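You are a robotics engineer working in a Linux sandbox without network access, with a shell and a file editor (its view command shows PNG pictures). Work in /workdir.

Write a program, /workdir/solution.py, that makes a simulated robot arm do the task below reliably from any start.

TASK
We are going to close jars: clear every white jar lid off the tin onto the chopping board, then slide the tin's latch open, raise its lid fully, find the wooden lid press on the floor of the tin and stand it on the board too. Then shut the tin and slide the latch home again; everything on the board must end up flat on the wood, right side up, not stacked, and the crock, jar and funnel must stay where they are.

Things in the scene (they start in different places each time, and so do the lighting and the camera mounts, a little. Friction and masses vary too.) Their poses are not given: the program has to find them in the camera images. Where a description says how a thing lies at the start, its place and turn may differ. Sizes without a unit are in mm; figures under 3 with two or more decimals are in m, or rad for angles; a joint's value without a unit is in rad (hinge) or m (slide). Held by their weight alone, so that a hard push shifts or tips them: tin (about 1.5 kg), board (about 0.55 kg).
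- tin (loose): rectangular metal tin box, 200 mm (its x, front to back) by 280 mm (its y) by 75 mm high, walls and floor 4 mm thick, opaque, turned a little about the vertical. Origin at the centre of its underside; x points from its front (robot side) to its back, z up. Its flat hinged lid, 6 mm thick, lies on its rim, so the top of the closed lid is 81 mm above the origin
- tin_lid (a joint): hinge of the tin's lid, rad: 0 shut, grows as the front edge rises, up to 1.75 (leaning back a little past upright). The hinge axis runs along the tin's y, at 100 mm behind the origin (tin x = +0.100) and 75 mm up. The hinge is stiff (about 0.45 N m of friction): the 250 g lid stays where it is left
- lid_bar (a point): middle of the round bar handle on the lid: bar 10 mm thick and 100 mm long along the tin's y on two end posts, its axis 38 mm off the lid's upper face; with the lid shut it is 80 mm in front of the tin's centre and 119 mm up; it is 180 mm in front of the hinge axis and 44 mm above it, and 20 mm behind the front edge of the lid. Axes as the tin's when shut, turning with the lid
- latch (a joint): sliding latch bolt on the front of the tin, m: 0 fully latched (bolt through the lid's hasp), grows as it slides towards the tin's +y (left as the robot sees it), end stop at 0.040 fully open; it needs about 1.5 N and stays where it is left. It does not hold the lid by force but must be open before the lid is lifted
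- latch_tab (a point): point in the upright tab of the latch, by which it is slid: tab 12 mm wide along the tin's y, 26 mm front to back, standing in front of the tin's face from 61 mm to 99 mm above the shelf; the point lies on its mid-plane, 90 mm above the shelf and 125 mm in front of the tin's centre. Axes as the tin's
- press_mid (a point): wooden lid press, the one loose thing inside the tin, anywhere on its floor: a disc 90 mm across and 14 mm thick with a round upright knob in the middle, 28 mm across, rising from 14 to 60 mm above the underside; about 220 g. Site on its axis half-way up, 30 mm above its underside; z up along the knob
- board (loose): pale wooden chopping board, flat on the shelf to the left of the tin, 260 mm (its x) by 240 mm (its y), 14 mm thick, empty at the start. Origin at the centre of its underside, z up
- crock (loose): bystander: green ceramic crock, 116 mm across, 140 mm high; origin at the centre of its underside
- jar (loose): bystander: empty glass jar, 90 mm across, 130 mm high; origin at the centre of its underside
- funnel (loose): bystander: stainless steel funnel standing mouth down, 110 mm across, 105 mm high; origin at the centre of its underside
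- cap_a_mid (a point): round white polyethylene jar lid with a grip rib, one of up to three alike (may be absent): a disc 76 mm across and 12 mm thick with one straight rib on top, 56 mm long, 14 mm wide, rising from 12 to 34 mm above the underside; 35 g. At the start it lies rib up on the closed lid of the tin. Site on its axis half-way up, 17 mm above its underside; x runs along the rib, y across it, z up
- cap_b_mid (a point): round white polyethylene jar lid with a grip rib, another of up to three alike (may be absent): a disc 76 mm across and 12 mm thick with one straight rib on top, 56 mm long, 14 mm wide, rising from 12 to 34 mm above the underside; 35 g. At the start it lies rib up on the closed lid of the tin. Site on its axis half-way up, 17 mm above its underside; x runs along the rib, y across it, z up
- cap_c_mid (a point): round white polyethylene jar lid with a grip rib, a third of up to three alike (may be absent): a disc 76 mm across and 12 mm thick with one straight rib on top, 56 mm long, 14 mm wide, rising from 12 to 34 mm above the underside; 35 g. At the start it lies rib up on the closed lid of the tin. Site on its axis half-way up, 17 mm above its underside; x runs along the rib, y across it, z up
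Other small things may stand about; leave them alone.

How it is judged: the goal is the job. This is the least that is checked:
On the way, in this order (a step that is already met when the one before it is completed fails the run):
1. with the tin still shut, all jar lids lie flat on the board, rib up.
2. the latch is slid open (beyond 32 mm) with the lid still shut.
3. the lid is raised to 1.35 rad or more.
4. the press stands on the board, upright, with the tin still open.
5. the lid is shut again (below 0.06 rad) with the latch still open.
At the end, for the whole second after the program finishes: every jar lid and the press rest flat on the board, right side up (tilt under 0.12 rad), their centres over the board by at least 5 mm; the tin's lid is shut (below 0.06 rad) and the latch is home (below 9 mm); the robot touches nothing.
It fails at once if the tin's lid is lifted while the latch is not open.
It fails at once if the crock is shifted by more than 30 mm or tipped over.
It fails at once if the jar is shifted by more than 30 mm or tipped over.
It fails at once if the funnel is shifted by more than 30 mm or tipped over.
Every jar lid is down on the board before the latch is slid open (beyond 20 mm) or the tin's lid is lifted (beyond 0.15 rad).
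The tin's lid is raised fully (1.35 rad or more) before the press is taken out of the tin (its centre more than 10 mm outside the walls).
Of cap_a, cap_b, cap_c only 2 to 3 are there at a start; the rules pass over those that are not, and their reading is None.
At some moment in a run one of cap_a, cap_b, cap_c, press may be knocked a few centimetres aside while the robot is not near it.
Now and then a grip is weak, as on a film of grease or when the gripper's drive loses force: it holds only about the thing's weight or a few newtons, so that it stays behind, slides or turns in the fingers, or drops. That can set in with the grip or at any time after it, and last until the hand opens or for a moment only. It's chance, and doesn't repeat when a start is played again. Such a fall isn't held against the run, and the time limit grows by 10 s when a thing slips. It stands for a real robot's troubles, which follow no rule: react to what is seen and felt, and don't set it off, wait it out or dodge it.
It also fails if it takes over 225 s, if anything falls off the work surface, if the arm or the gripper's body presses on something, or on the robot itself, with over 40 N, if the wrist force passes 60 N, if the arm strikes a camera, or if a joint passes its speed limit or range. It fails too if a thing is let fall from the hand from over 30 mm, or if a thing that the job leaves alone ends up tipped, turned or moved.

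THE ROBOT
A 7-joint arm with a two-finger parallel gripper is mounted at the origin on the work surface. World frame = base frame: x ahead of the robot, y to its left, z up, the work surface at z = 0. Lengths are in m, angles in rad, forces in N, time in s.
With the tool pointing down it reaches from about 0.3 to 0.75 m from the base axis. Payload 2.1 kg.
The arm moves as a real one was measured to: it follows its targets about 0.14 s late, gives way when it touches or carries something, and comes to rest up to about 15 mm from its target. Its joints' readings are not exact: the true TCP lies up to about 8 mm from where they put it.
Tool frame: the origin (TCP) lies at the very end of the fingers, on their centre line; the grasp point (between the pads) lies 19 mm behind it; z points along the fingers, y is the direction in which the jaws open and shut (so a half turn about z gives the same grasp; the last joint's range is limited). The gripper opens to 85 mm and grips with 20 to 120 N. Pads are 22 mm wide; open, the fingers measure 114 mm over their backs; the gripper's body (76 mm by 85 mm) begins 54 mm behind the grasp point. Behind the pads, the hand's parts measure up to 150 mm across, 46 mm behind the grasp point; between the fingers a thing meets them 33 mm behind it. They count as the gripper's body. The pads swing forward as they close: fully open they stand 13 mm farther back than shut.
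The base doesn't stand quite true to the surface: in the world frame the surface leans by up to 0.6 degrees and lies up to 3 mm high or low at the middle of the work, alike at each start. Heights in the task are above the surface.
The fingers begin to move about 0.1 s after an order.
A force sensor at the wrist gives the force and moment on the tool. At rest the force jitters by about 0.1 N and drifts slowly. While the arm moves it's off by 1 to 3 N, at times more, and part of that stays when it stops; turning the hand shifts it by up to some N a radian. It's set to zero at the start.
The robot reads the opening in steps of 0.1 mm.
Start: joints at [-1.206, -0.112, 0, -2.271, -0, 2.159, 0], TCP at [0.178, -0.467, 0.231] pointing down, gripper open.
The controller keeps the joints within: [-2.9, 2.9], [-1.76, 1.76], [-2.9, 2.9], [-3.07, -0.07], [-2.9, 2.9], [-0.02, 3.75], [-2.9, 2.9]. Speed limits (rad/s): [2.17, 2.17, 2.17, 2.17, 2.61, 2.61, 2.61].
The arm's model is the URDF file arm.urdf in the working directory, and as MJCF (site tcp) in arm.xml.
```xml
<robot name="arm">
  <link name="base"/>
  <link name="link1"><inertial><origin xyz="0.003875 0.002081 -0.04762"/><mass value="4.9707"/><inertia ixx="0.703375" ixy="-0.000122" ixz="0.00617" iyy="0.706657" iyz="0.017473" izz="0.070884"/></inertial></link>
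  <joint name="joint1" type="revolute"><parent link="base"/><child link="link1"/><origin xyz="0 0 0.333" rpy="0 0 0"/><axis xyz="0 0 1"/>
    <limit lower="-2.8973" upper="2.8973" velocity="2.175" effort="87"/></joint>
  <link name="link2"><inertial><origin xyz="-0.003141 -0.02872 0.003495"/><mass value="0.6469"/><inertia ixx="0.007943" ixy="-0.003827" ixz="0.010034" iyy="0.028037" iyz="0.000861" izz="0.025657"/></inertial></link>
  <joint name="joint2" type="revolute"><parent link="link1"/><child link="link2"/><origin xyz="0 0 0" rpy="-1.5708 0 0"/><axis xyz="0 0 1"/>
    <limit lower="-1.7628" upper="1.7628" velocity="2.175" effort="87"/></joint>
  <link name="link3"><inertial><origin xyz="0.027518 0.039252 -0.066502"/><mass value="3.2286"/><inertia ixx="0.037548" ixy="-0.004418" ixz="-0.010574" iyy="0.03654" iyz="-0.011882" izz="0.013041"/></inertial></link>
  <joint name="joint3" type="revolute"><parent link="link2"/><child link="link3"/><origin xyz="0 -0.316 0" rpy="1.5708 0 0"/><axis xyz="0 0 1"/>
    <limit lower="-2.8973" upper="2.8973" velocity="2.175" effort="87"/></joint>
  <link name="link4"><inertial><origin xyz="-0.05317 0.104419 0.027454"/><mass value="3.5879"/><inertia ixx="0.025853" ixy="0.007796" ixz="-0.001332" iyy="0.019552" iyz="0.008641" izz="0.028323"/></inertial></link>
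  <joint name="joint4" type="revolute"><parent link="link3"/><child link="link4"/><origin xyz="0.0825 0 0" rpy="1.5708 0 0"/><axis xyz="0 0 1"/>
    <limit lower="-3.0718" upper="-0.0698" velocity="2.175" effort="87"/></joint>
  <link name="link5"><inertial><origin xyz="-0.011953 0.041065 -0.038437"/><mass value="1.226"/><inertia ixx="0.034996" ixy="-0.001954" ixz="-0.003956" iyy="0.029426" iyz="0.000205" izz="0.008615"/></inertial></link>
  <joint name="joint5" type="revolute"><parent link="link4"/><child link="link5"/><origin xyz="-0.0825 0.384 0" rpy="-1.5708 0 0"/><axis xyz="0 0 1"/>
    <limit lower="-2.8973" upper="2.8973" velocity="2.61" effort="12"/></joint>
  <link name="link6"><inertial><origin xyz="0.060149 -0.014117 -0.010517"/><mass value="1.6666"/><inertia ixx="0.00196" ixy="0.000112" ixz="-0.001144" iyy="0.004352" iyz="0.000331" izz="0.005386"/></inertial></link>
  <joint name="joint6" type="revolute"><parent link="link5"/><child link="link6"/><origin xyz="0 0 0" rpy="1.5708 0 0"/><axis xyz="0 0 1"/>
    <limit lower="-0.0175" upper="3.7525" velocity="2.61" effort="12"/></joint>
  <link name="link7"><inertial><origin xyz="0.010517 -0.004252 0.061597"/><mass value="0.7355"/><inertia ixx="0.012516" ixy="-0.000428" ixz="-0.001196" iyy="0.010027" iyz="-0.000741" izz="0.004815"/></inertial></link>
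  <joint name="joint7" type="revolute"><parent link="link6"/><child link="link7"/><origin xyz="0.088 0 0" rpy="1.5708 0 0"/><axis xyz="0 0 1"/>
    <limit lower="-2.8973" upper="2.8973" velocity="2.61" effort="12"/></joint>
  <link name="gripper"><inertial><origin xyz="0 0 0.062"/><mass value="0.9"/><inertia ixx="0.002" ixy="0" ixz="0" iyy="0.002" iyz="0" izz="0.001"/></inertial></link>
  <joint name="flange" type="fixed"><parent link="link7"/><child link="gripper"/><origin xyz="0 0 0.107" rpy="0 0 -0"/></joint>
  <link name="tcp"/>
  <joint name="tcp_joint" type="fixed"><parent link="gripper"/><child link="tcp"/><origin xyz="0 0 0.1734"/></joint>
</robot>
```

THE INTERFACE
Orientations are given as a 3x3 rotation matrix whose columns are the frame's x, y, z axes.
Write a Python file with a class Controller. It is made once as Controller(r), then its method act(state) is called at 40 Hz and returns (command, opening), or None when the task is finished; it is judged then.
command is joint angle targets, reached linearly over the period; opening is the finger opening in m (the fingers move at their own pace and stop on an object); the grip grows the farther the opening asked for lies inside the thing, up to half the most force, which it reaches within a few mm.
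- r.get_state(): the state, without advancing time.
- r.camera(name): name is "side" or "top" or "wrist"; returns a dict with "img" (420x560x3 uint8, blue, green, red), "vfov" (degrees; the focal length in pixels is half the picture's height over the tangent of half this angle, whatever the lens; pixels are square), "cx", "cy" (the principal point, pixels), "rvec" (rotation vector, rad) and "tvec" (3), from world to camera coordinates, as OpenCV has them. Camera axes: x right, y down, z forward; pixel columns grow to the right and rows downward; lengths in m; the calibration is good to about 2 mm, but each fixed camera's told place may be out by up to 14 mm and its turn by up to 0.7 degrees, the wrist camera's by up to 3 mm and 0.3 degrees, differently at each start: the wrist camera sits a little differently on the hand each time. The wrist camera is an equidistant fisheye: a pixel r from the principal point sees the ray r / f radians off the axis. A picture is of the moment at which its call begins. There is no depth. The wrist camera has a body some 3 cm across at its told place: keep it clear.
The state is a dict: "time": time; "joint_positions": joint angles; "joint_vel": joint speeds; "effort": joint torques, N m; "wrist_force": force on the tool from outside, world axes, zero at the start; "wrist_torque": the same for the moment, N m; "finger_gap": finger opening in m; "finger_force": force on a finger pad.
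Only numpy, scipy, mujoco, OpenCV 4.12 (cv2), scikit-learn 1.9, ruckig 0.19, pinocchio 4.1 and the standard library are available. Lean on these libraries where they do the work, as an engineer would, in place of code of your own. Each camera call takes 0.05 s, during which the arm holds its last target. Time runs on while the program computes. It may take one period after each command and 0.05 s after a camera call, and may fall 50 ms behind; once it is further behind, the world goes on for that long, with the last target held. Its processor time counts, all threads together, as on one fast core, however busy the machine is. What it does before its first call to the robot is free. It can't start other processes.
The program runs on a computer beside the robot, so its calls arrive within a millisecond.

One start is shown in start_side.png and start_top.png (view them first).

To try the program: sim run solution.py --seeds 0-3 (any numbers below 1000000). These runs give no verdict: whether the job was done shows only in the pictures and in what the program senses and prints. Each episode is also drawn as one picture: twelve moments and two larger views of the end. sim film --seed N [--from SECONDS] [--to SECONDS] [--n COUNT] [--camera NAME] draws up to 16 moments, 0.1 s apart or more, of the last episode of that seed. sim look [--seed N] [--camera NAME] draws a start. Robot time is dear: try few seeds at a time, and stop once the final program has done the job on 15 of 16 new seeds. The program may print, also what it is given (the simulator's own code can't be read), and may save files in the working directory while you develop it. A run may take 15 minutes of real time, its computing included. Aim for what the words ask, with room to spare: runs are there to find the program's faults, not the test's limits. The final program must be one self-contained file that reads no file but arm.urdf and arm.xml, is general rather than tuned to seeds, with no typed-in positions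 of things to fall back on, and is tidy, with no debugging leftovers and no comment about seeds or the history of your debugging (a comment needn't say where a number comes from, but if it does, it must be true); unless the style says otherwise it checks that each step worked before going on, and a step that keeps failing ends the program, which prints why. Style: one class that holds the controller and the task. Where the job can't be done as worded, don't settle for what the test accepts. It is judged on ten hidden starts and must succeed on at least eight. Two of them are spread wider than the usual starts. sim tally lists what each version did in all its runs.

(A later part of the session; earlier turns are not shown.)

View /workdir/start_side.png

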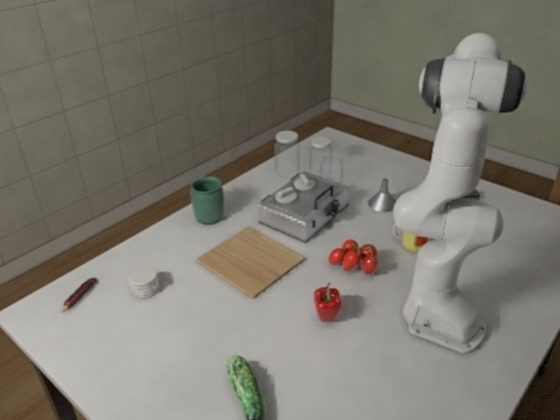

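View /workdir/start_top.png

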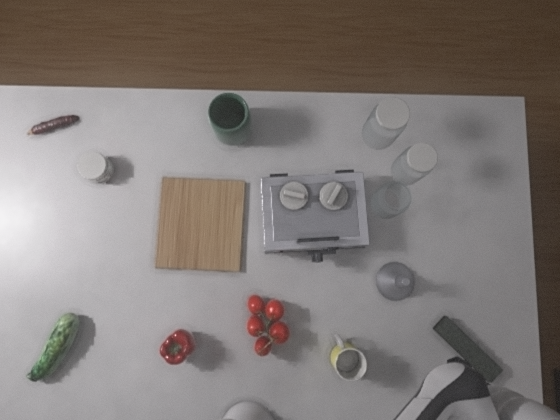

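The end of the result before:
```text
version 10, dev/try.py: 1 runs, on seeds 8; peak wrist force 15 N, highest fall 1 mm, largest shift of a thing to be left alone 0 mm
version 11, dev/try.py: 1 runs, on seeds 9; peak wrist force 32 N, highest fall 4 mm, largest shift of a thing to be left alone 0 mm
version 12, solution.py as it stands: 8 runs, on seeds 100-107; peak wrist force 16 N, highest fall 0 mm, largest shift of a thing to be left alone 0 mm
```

```bash
cd /workdir && sim film --seed 106 --from 34 --to 52 --n 12 --camera wrist; sim run solution.py --seeds 108-111
```

```text
picture: /workdir/pics/part_1_106.png
seed 108: ran (120.6 s, 2.65 s of it while the program computed)
  peaks (forces smoothed over 0.04 s; joint_speed as a share of its limit): {'wrist_N': 14.49, 'joint_speed': 0.73}
  printed:
    Done.
seed 109: ran (116.85 s, 2.52 s of it while the program computed)
  peaks (forces smoothed over 0.04 s; joint_speed as a share of its limit): {'wrist_N': 12.82, 'joint_speed': 0.73}
  printed:
    Done.
seed 110: ran (120.35 s, 2.5 s of it while the program computed)
  peaks (forces smoothed over 0.04 s; joint_speed as a share of its limit): {'wrist_N': 15.15, 'joint_speed': 0.73}
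  printed:
    Done.
seed 111: ran (108.61 s, 2.48 s of it while the program computed)
  peaks (forces smoothed over 0.04 s; joint_speed as a share of its limit): {'wrist_N': 14.46, 'joint_speed': 0.74}
  printed:
    Done.
seed 108 drawn, picture: /workdir/pics/film_30_108.png
seed 109 drawn, picture: /workdir/pics/film_30_109.png
seed 110 drawn, picture: /workdir/pics/film_30_110.png
seed 111 drawn, picture: /workdir/pics/film_30_111.png
4 run
```

View /workdir/pics/part_1_106.png

View /workdir/pics/film_30_108.png

View /workdir/pics/film_30_109.png

View /workdir/pics/film_30_110.png

View /workdir/pics/film_30_111.png

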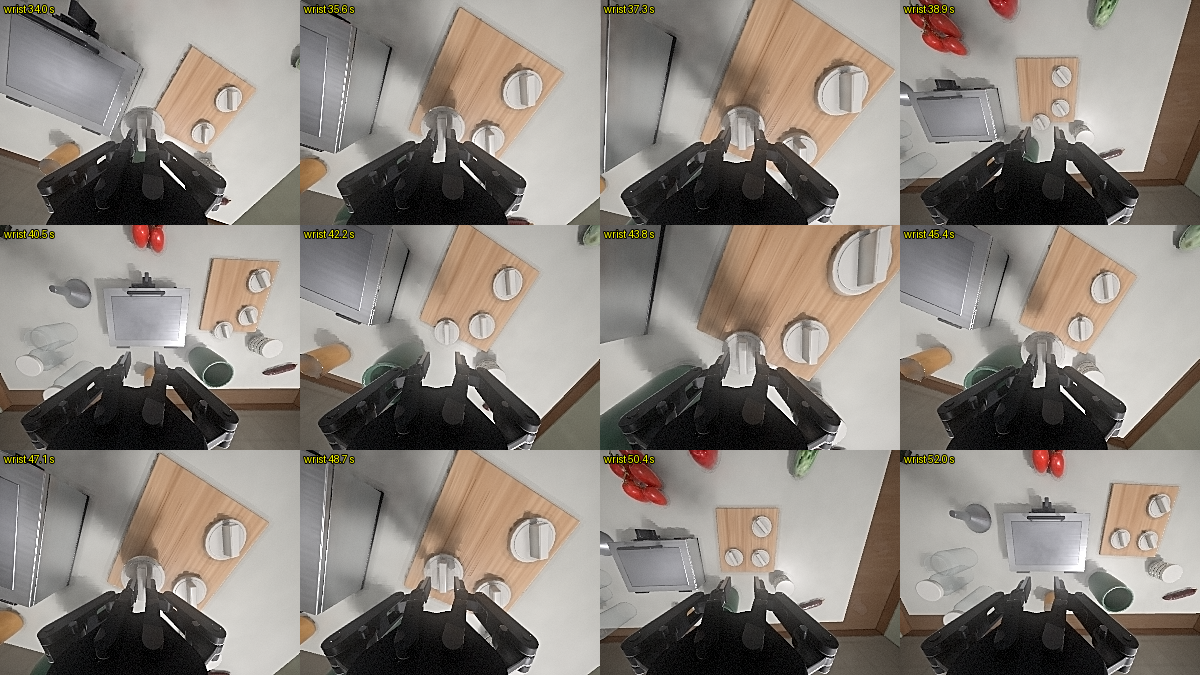

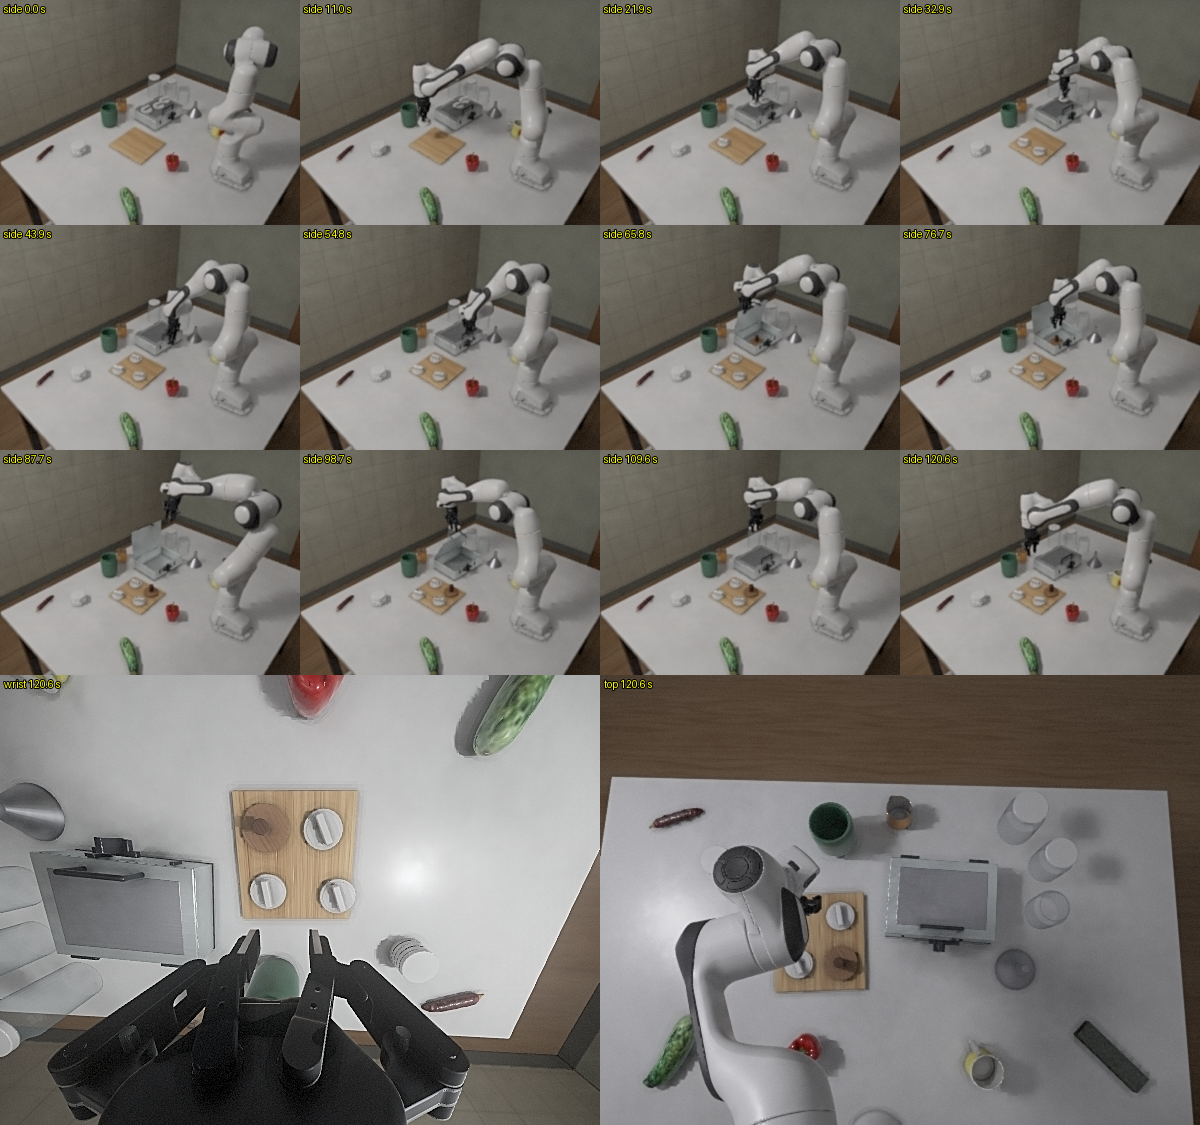

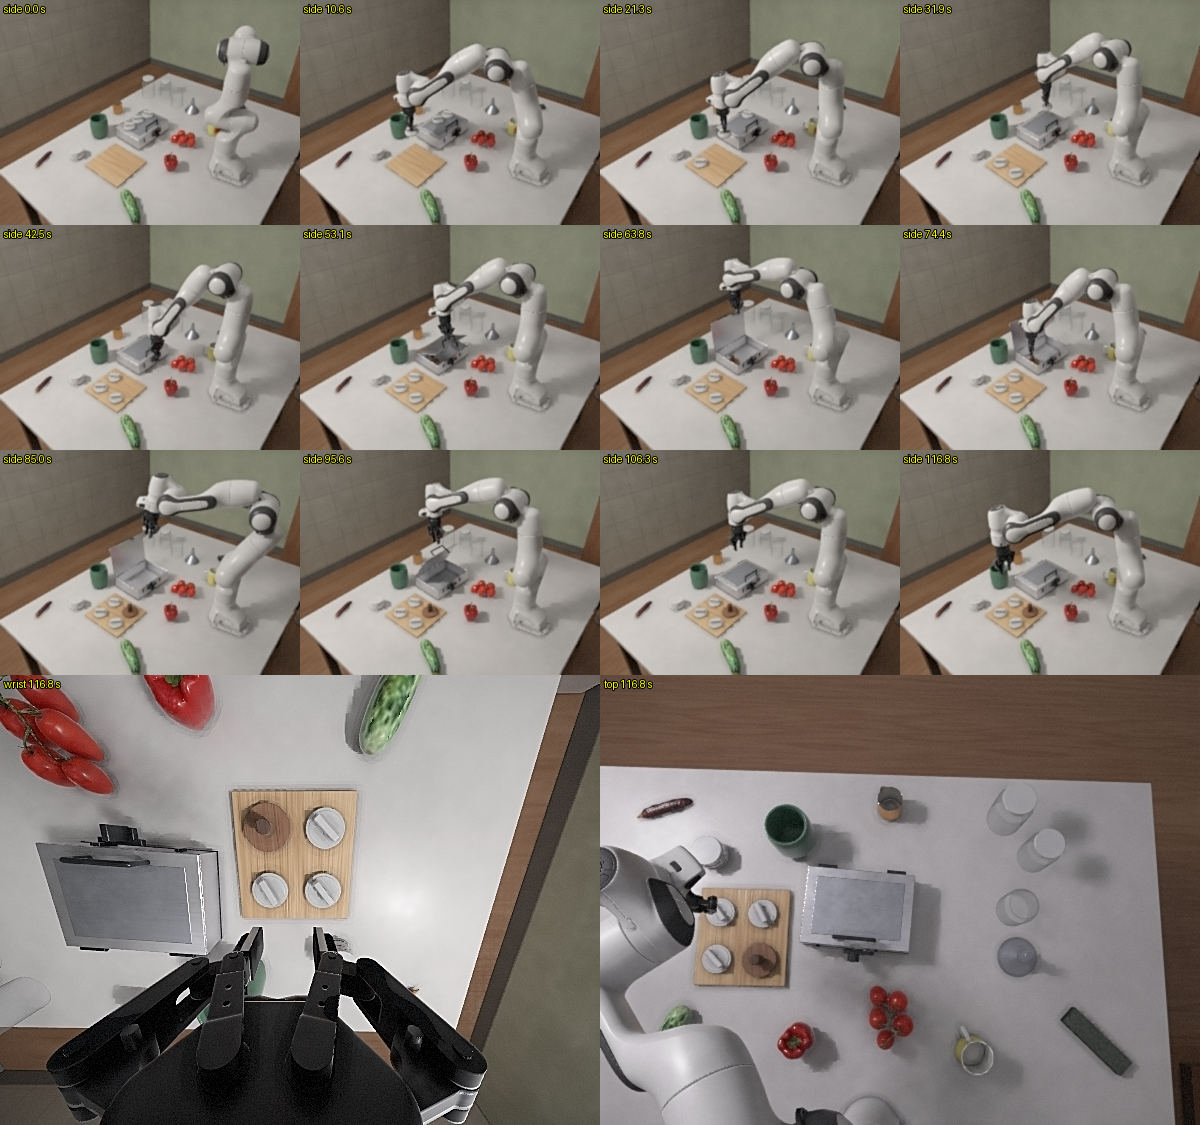

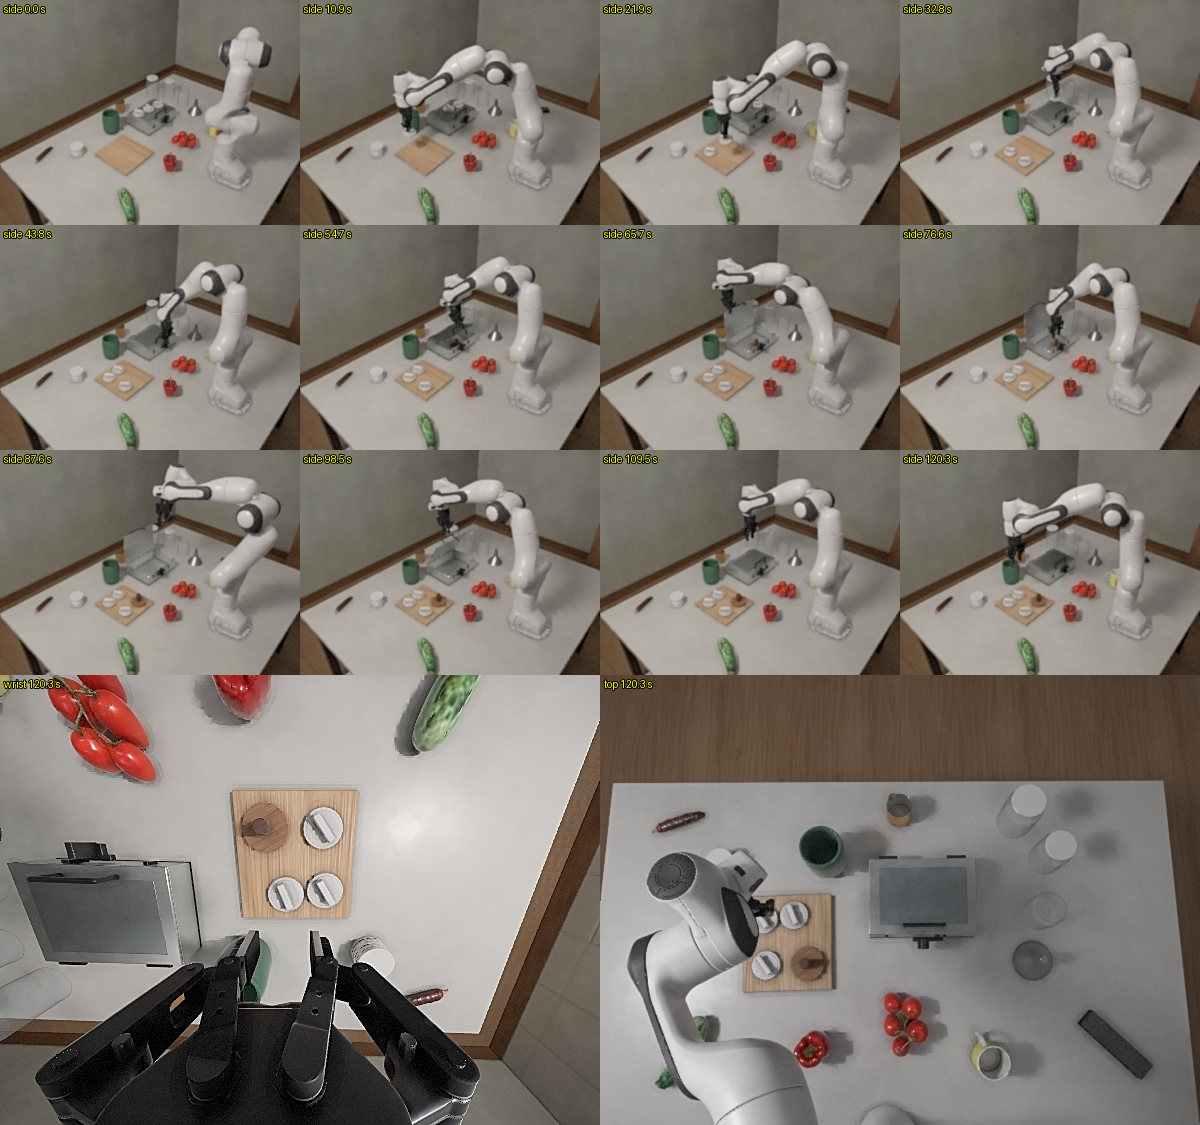

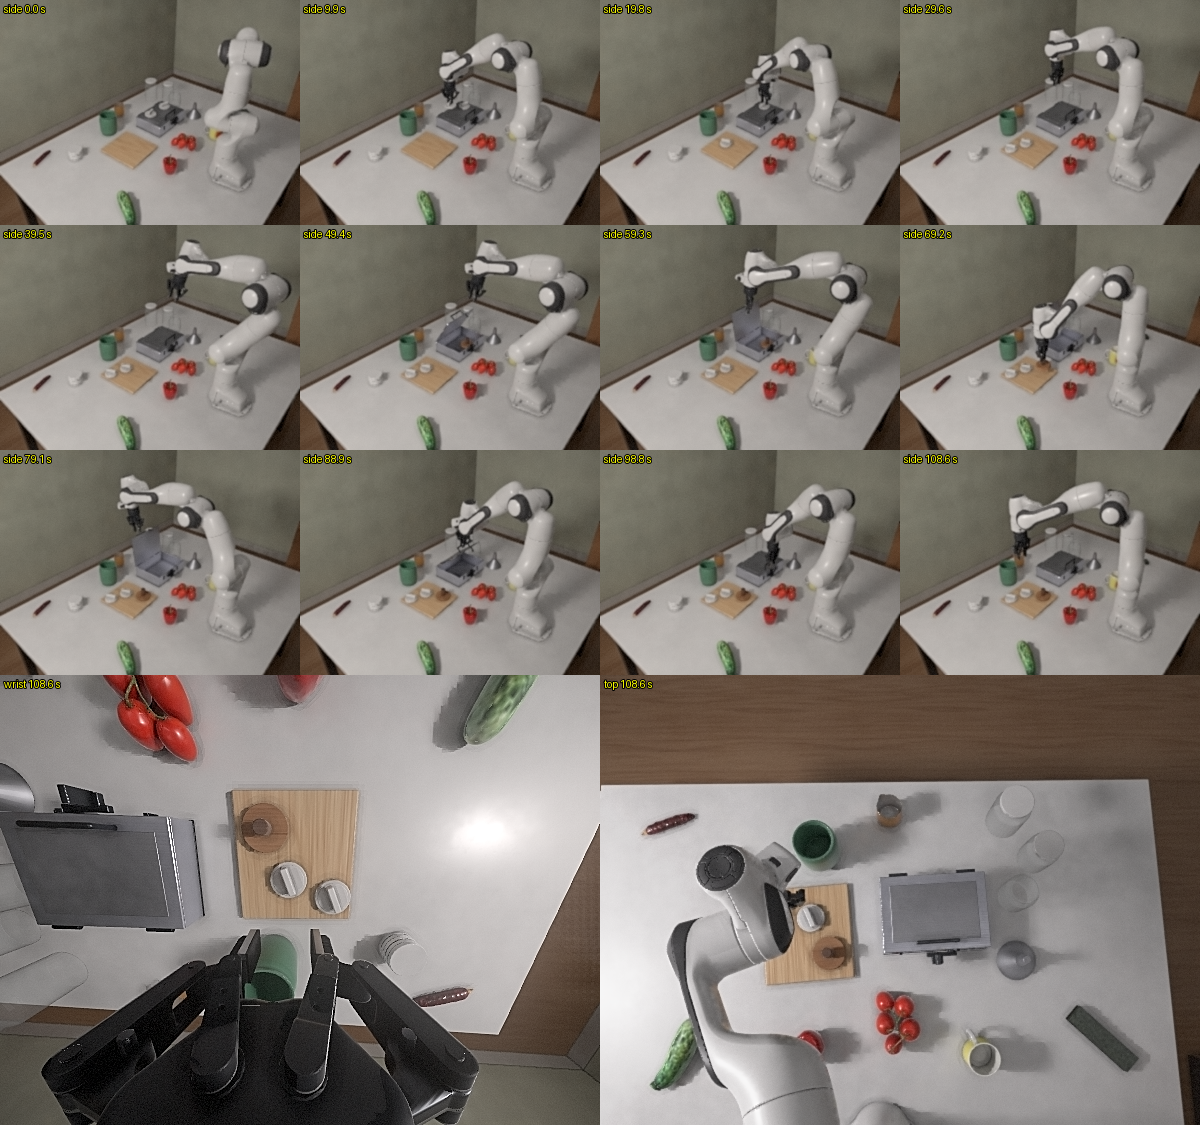

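```bash
cd /workdir && sim film --seed 106 --from 37.4 --to 38.9 --n 16 --camera wrist; sim run solution.py --seeds 112-115; sim tally | tail -1
```

```text
picture: /workdir/pics/part_2_106.png
seed 112: ran (117.63 s, 2.51 s of it while the program computed)
  peaks (forces smoothed over 0.04 s; joint_speed as a share of its limit): {'wrist_N': 14.76, 'joint_speed': 0.73}
  printed:
    Done.
seed 113: ran (107.58 s, 2.46 s of it while the program computed)
  peaks (forces smoothed over 0.04 s; joint_speed as a share of its limit): {'wrist_N': 16.92, 'joint_speed': 0.73}
  printed:
    Done.
seed 114: ran (120.1 s, 2.45 s of it while the program computed)
  peaks (forces smoothed over 0.04 s; joint_speed as a share of its limit): {'wrist_N': 15.46, 'joint_speed': 0.73}
  printed:
    Done.
seed 115: ran (116.67 s, 2.37 s of it while the program computed)
  peaks (forces smoothed over 0.04 s; joint_speed as a share of its limit): {'wrist_N': 14.86, 'joint_speed': 0.73}
  printed:
    Done.
seed 112 drawn, picture: /workdir/pics/film_34_112.png
seed 113 drawn, picture: /workdir/pics/film_34_113.png
seed 114 drawn, picture: /workdir/pics/film_34_114.png
seed 115 drawn, picture: /workdir/pics/film_34_115.png
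4 run
version 12, solution.py as it stands: 16 runs, on seeds 100-115; peak wrist force 17 N, highest fall 0 mm, largest shift of a thing to be left alone 0 mm
```

View /workdir/pics/part_2_106.png

View /workdir/pics/film_34_112.png

View /workdir/pics/film_34_113.png

View /workdir/pics/film_34_114.png

View /workdir/pics/film_34_115.png

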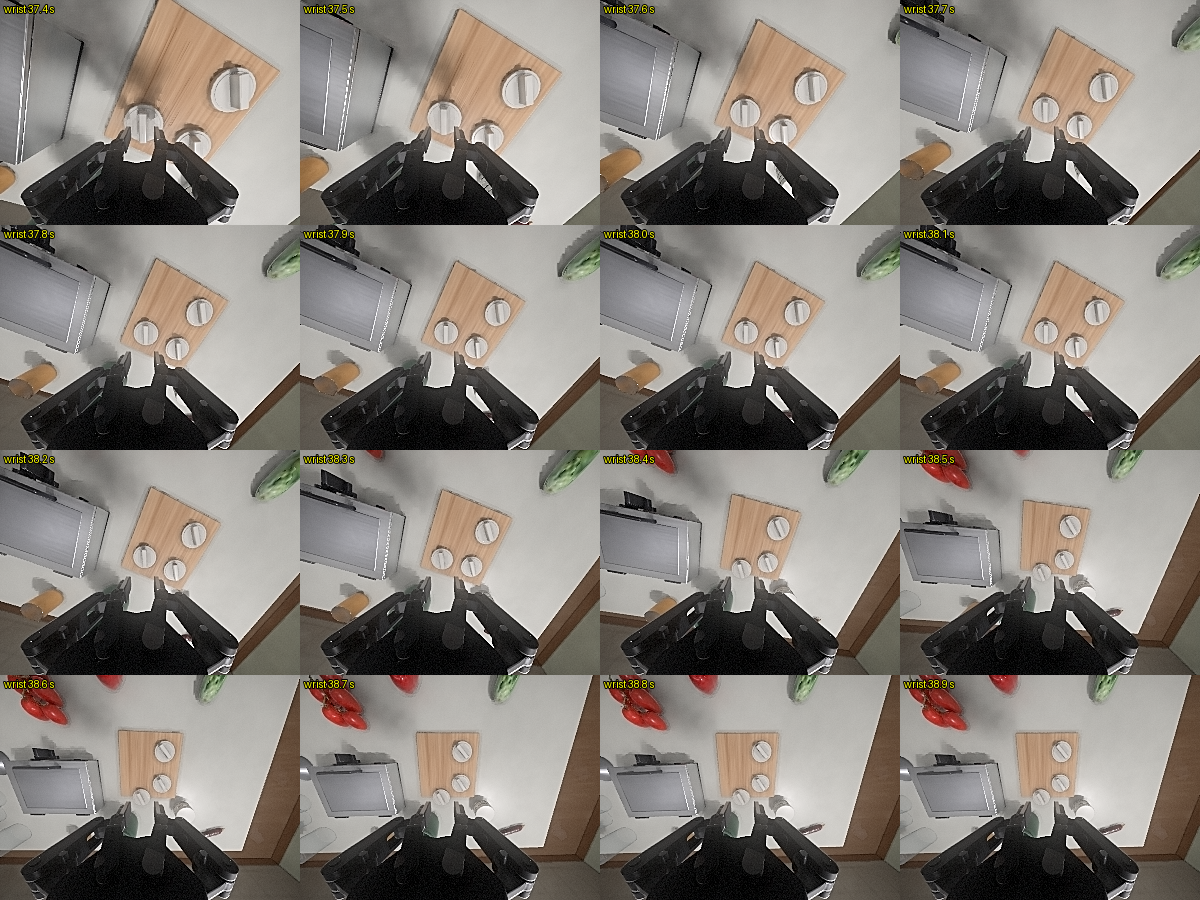

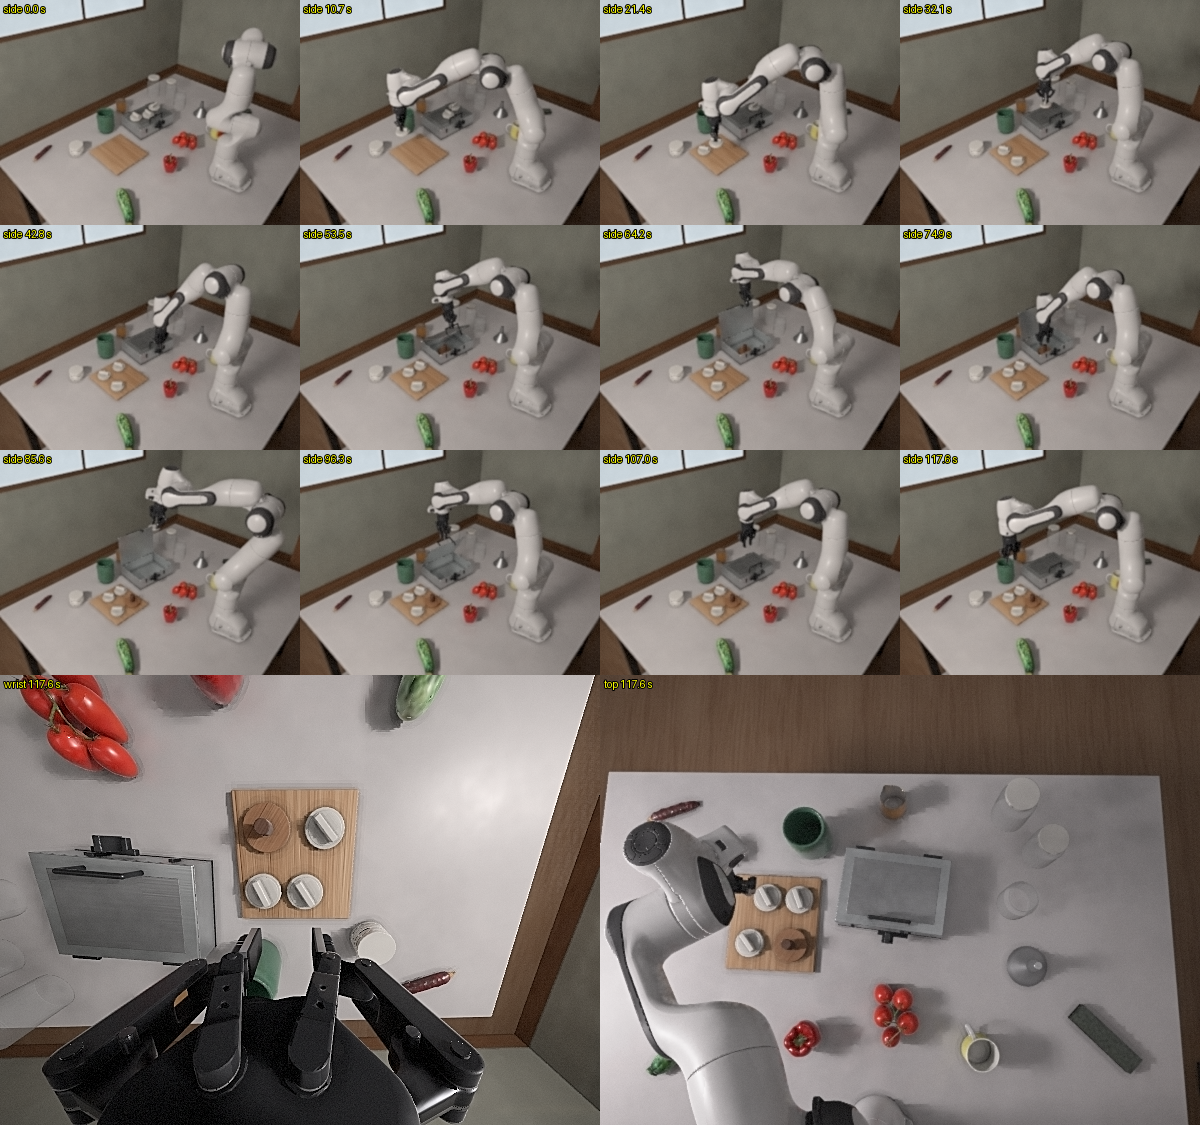

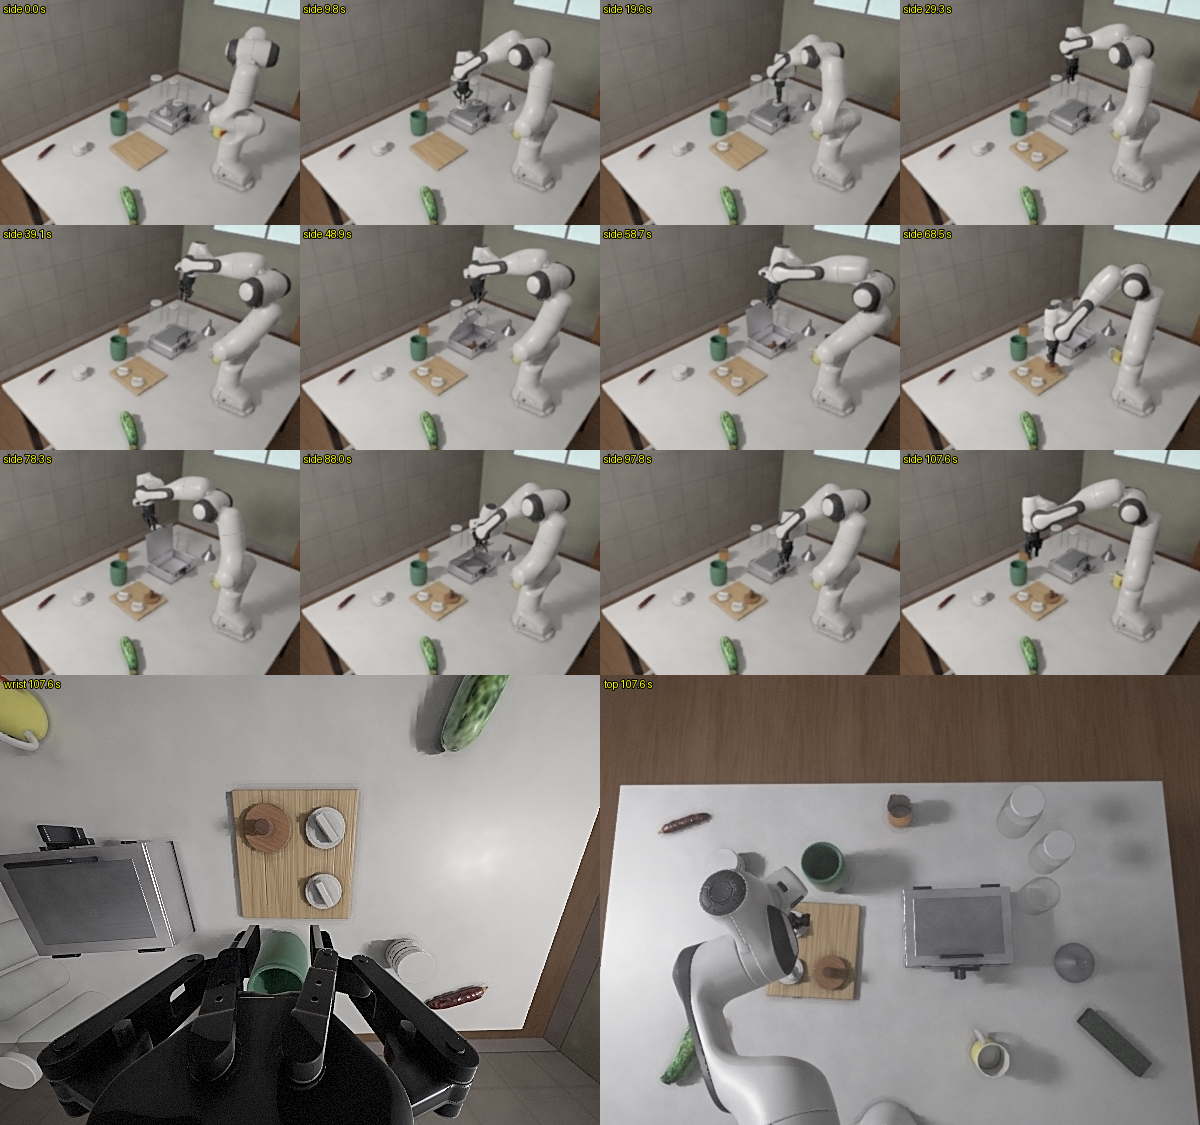

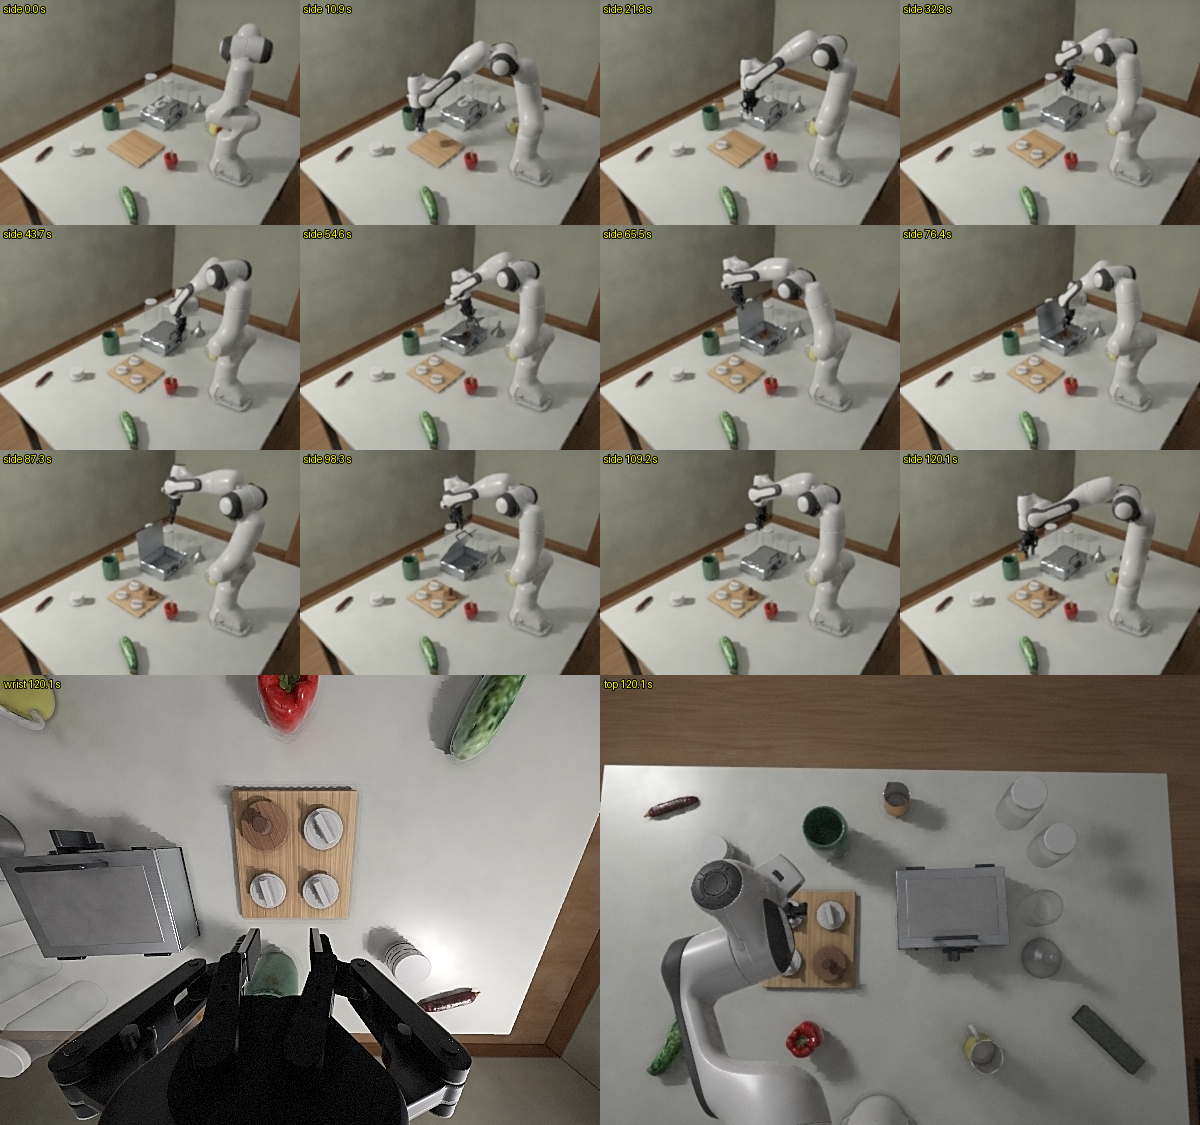

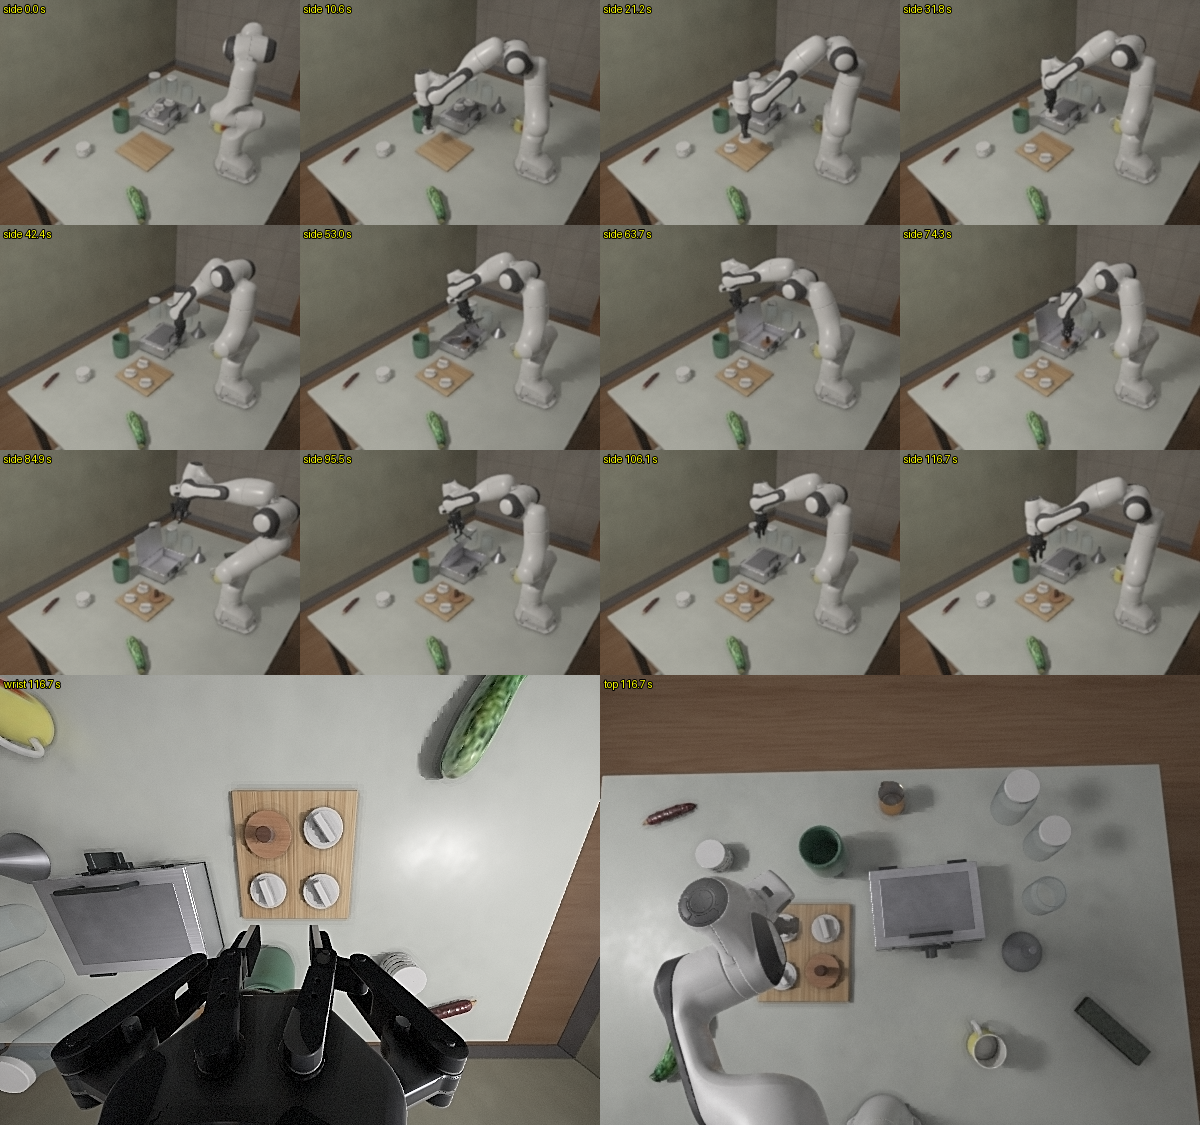

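```bash
cd /workdir && grep -niE "seed|dbg|debug|todo|open\(|imwrite|pickle" solution.py; grep -n "^class \|print(" solution.py; rm -rf __pycache__; sim tally | tail -1
```

```text
68:class Controller:
727:            print(f"The {thing.kind.name} was not gripped.")
748:                print(f"The {thing.kind.name} touched down too early.")
751:                print(f"The {thing.kind.name} slipped out of the fingers.")
869:                print("The grip on the tin's lid did not hold.")
910:            print("Done.")
912:            print(f"Stopped: {reason}.")
version 12, solution.py as it stands: 16 runs, on seeds 100-115; peak wrist force 17 N, highest fall 0 mm, largest shift of a thing to be left alone 0 mm
```

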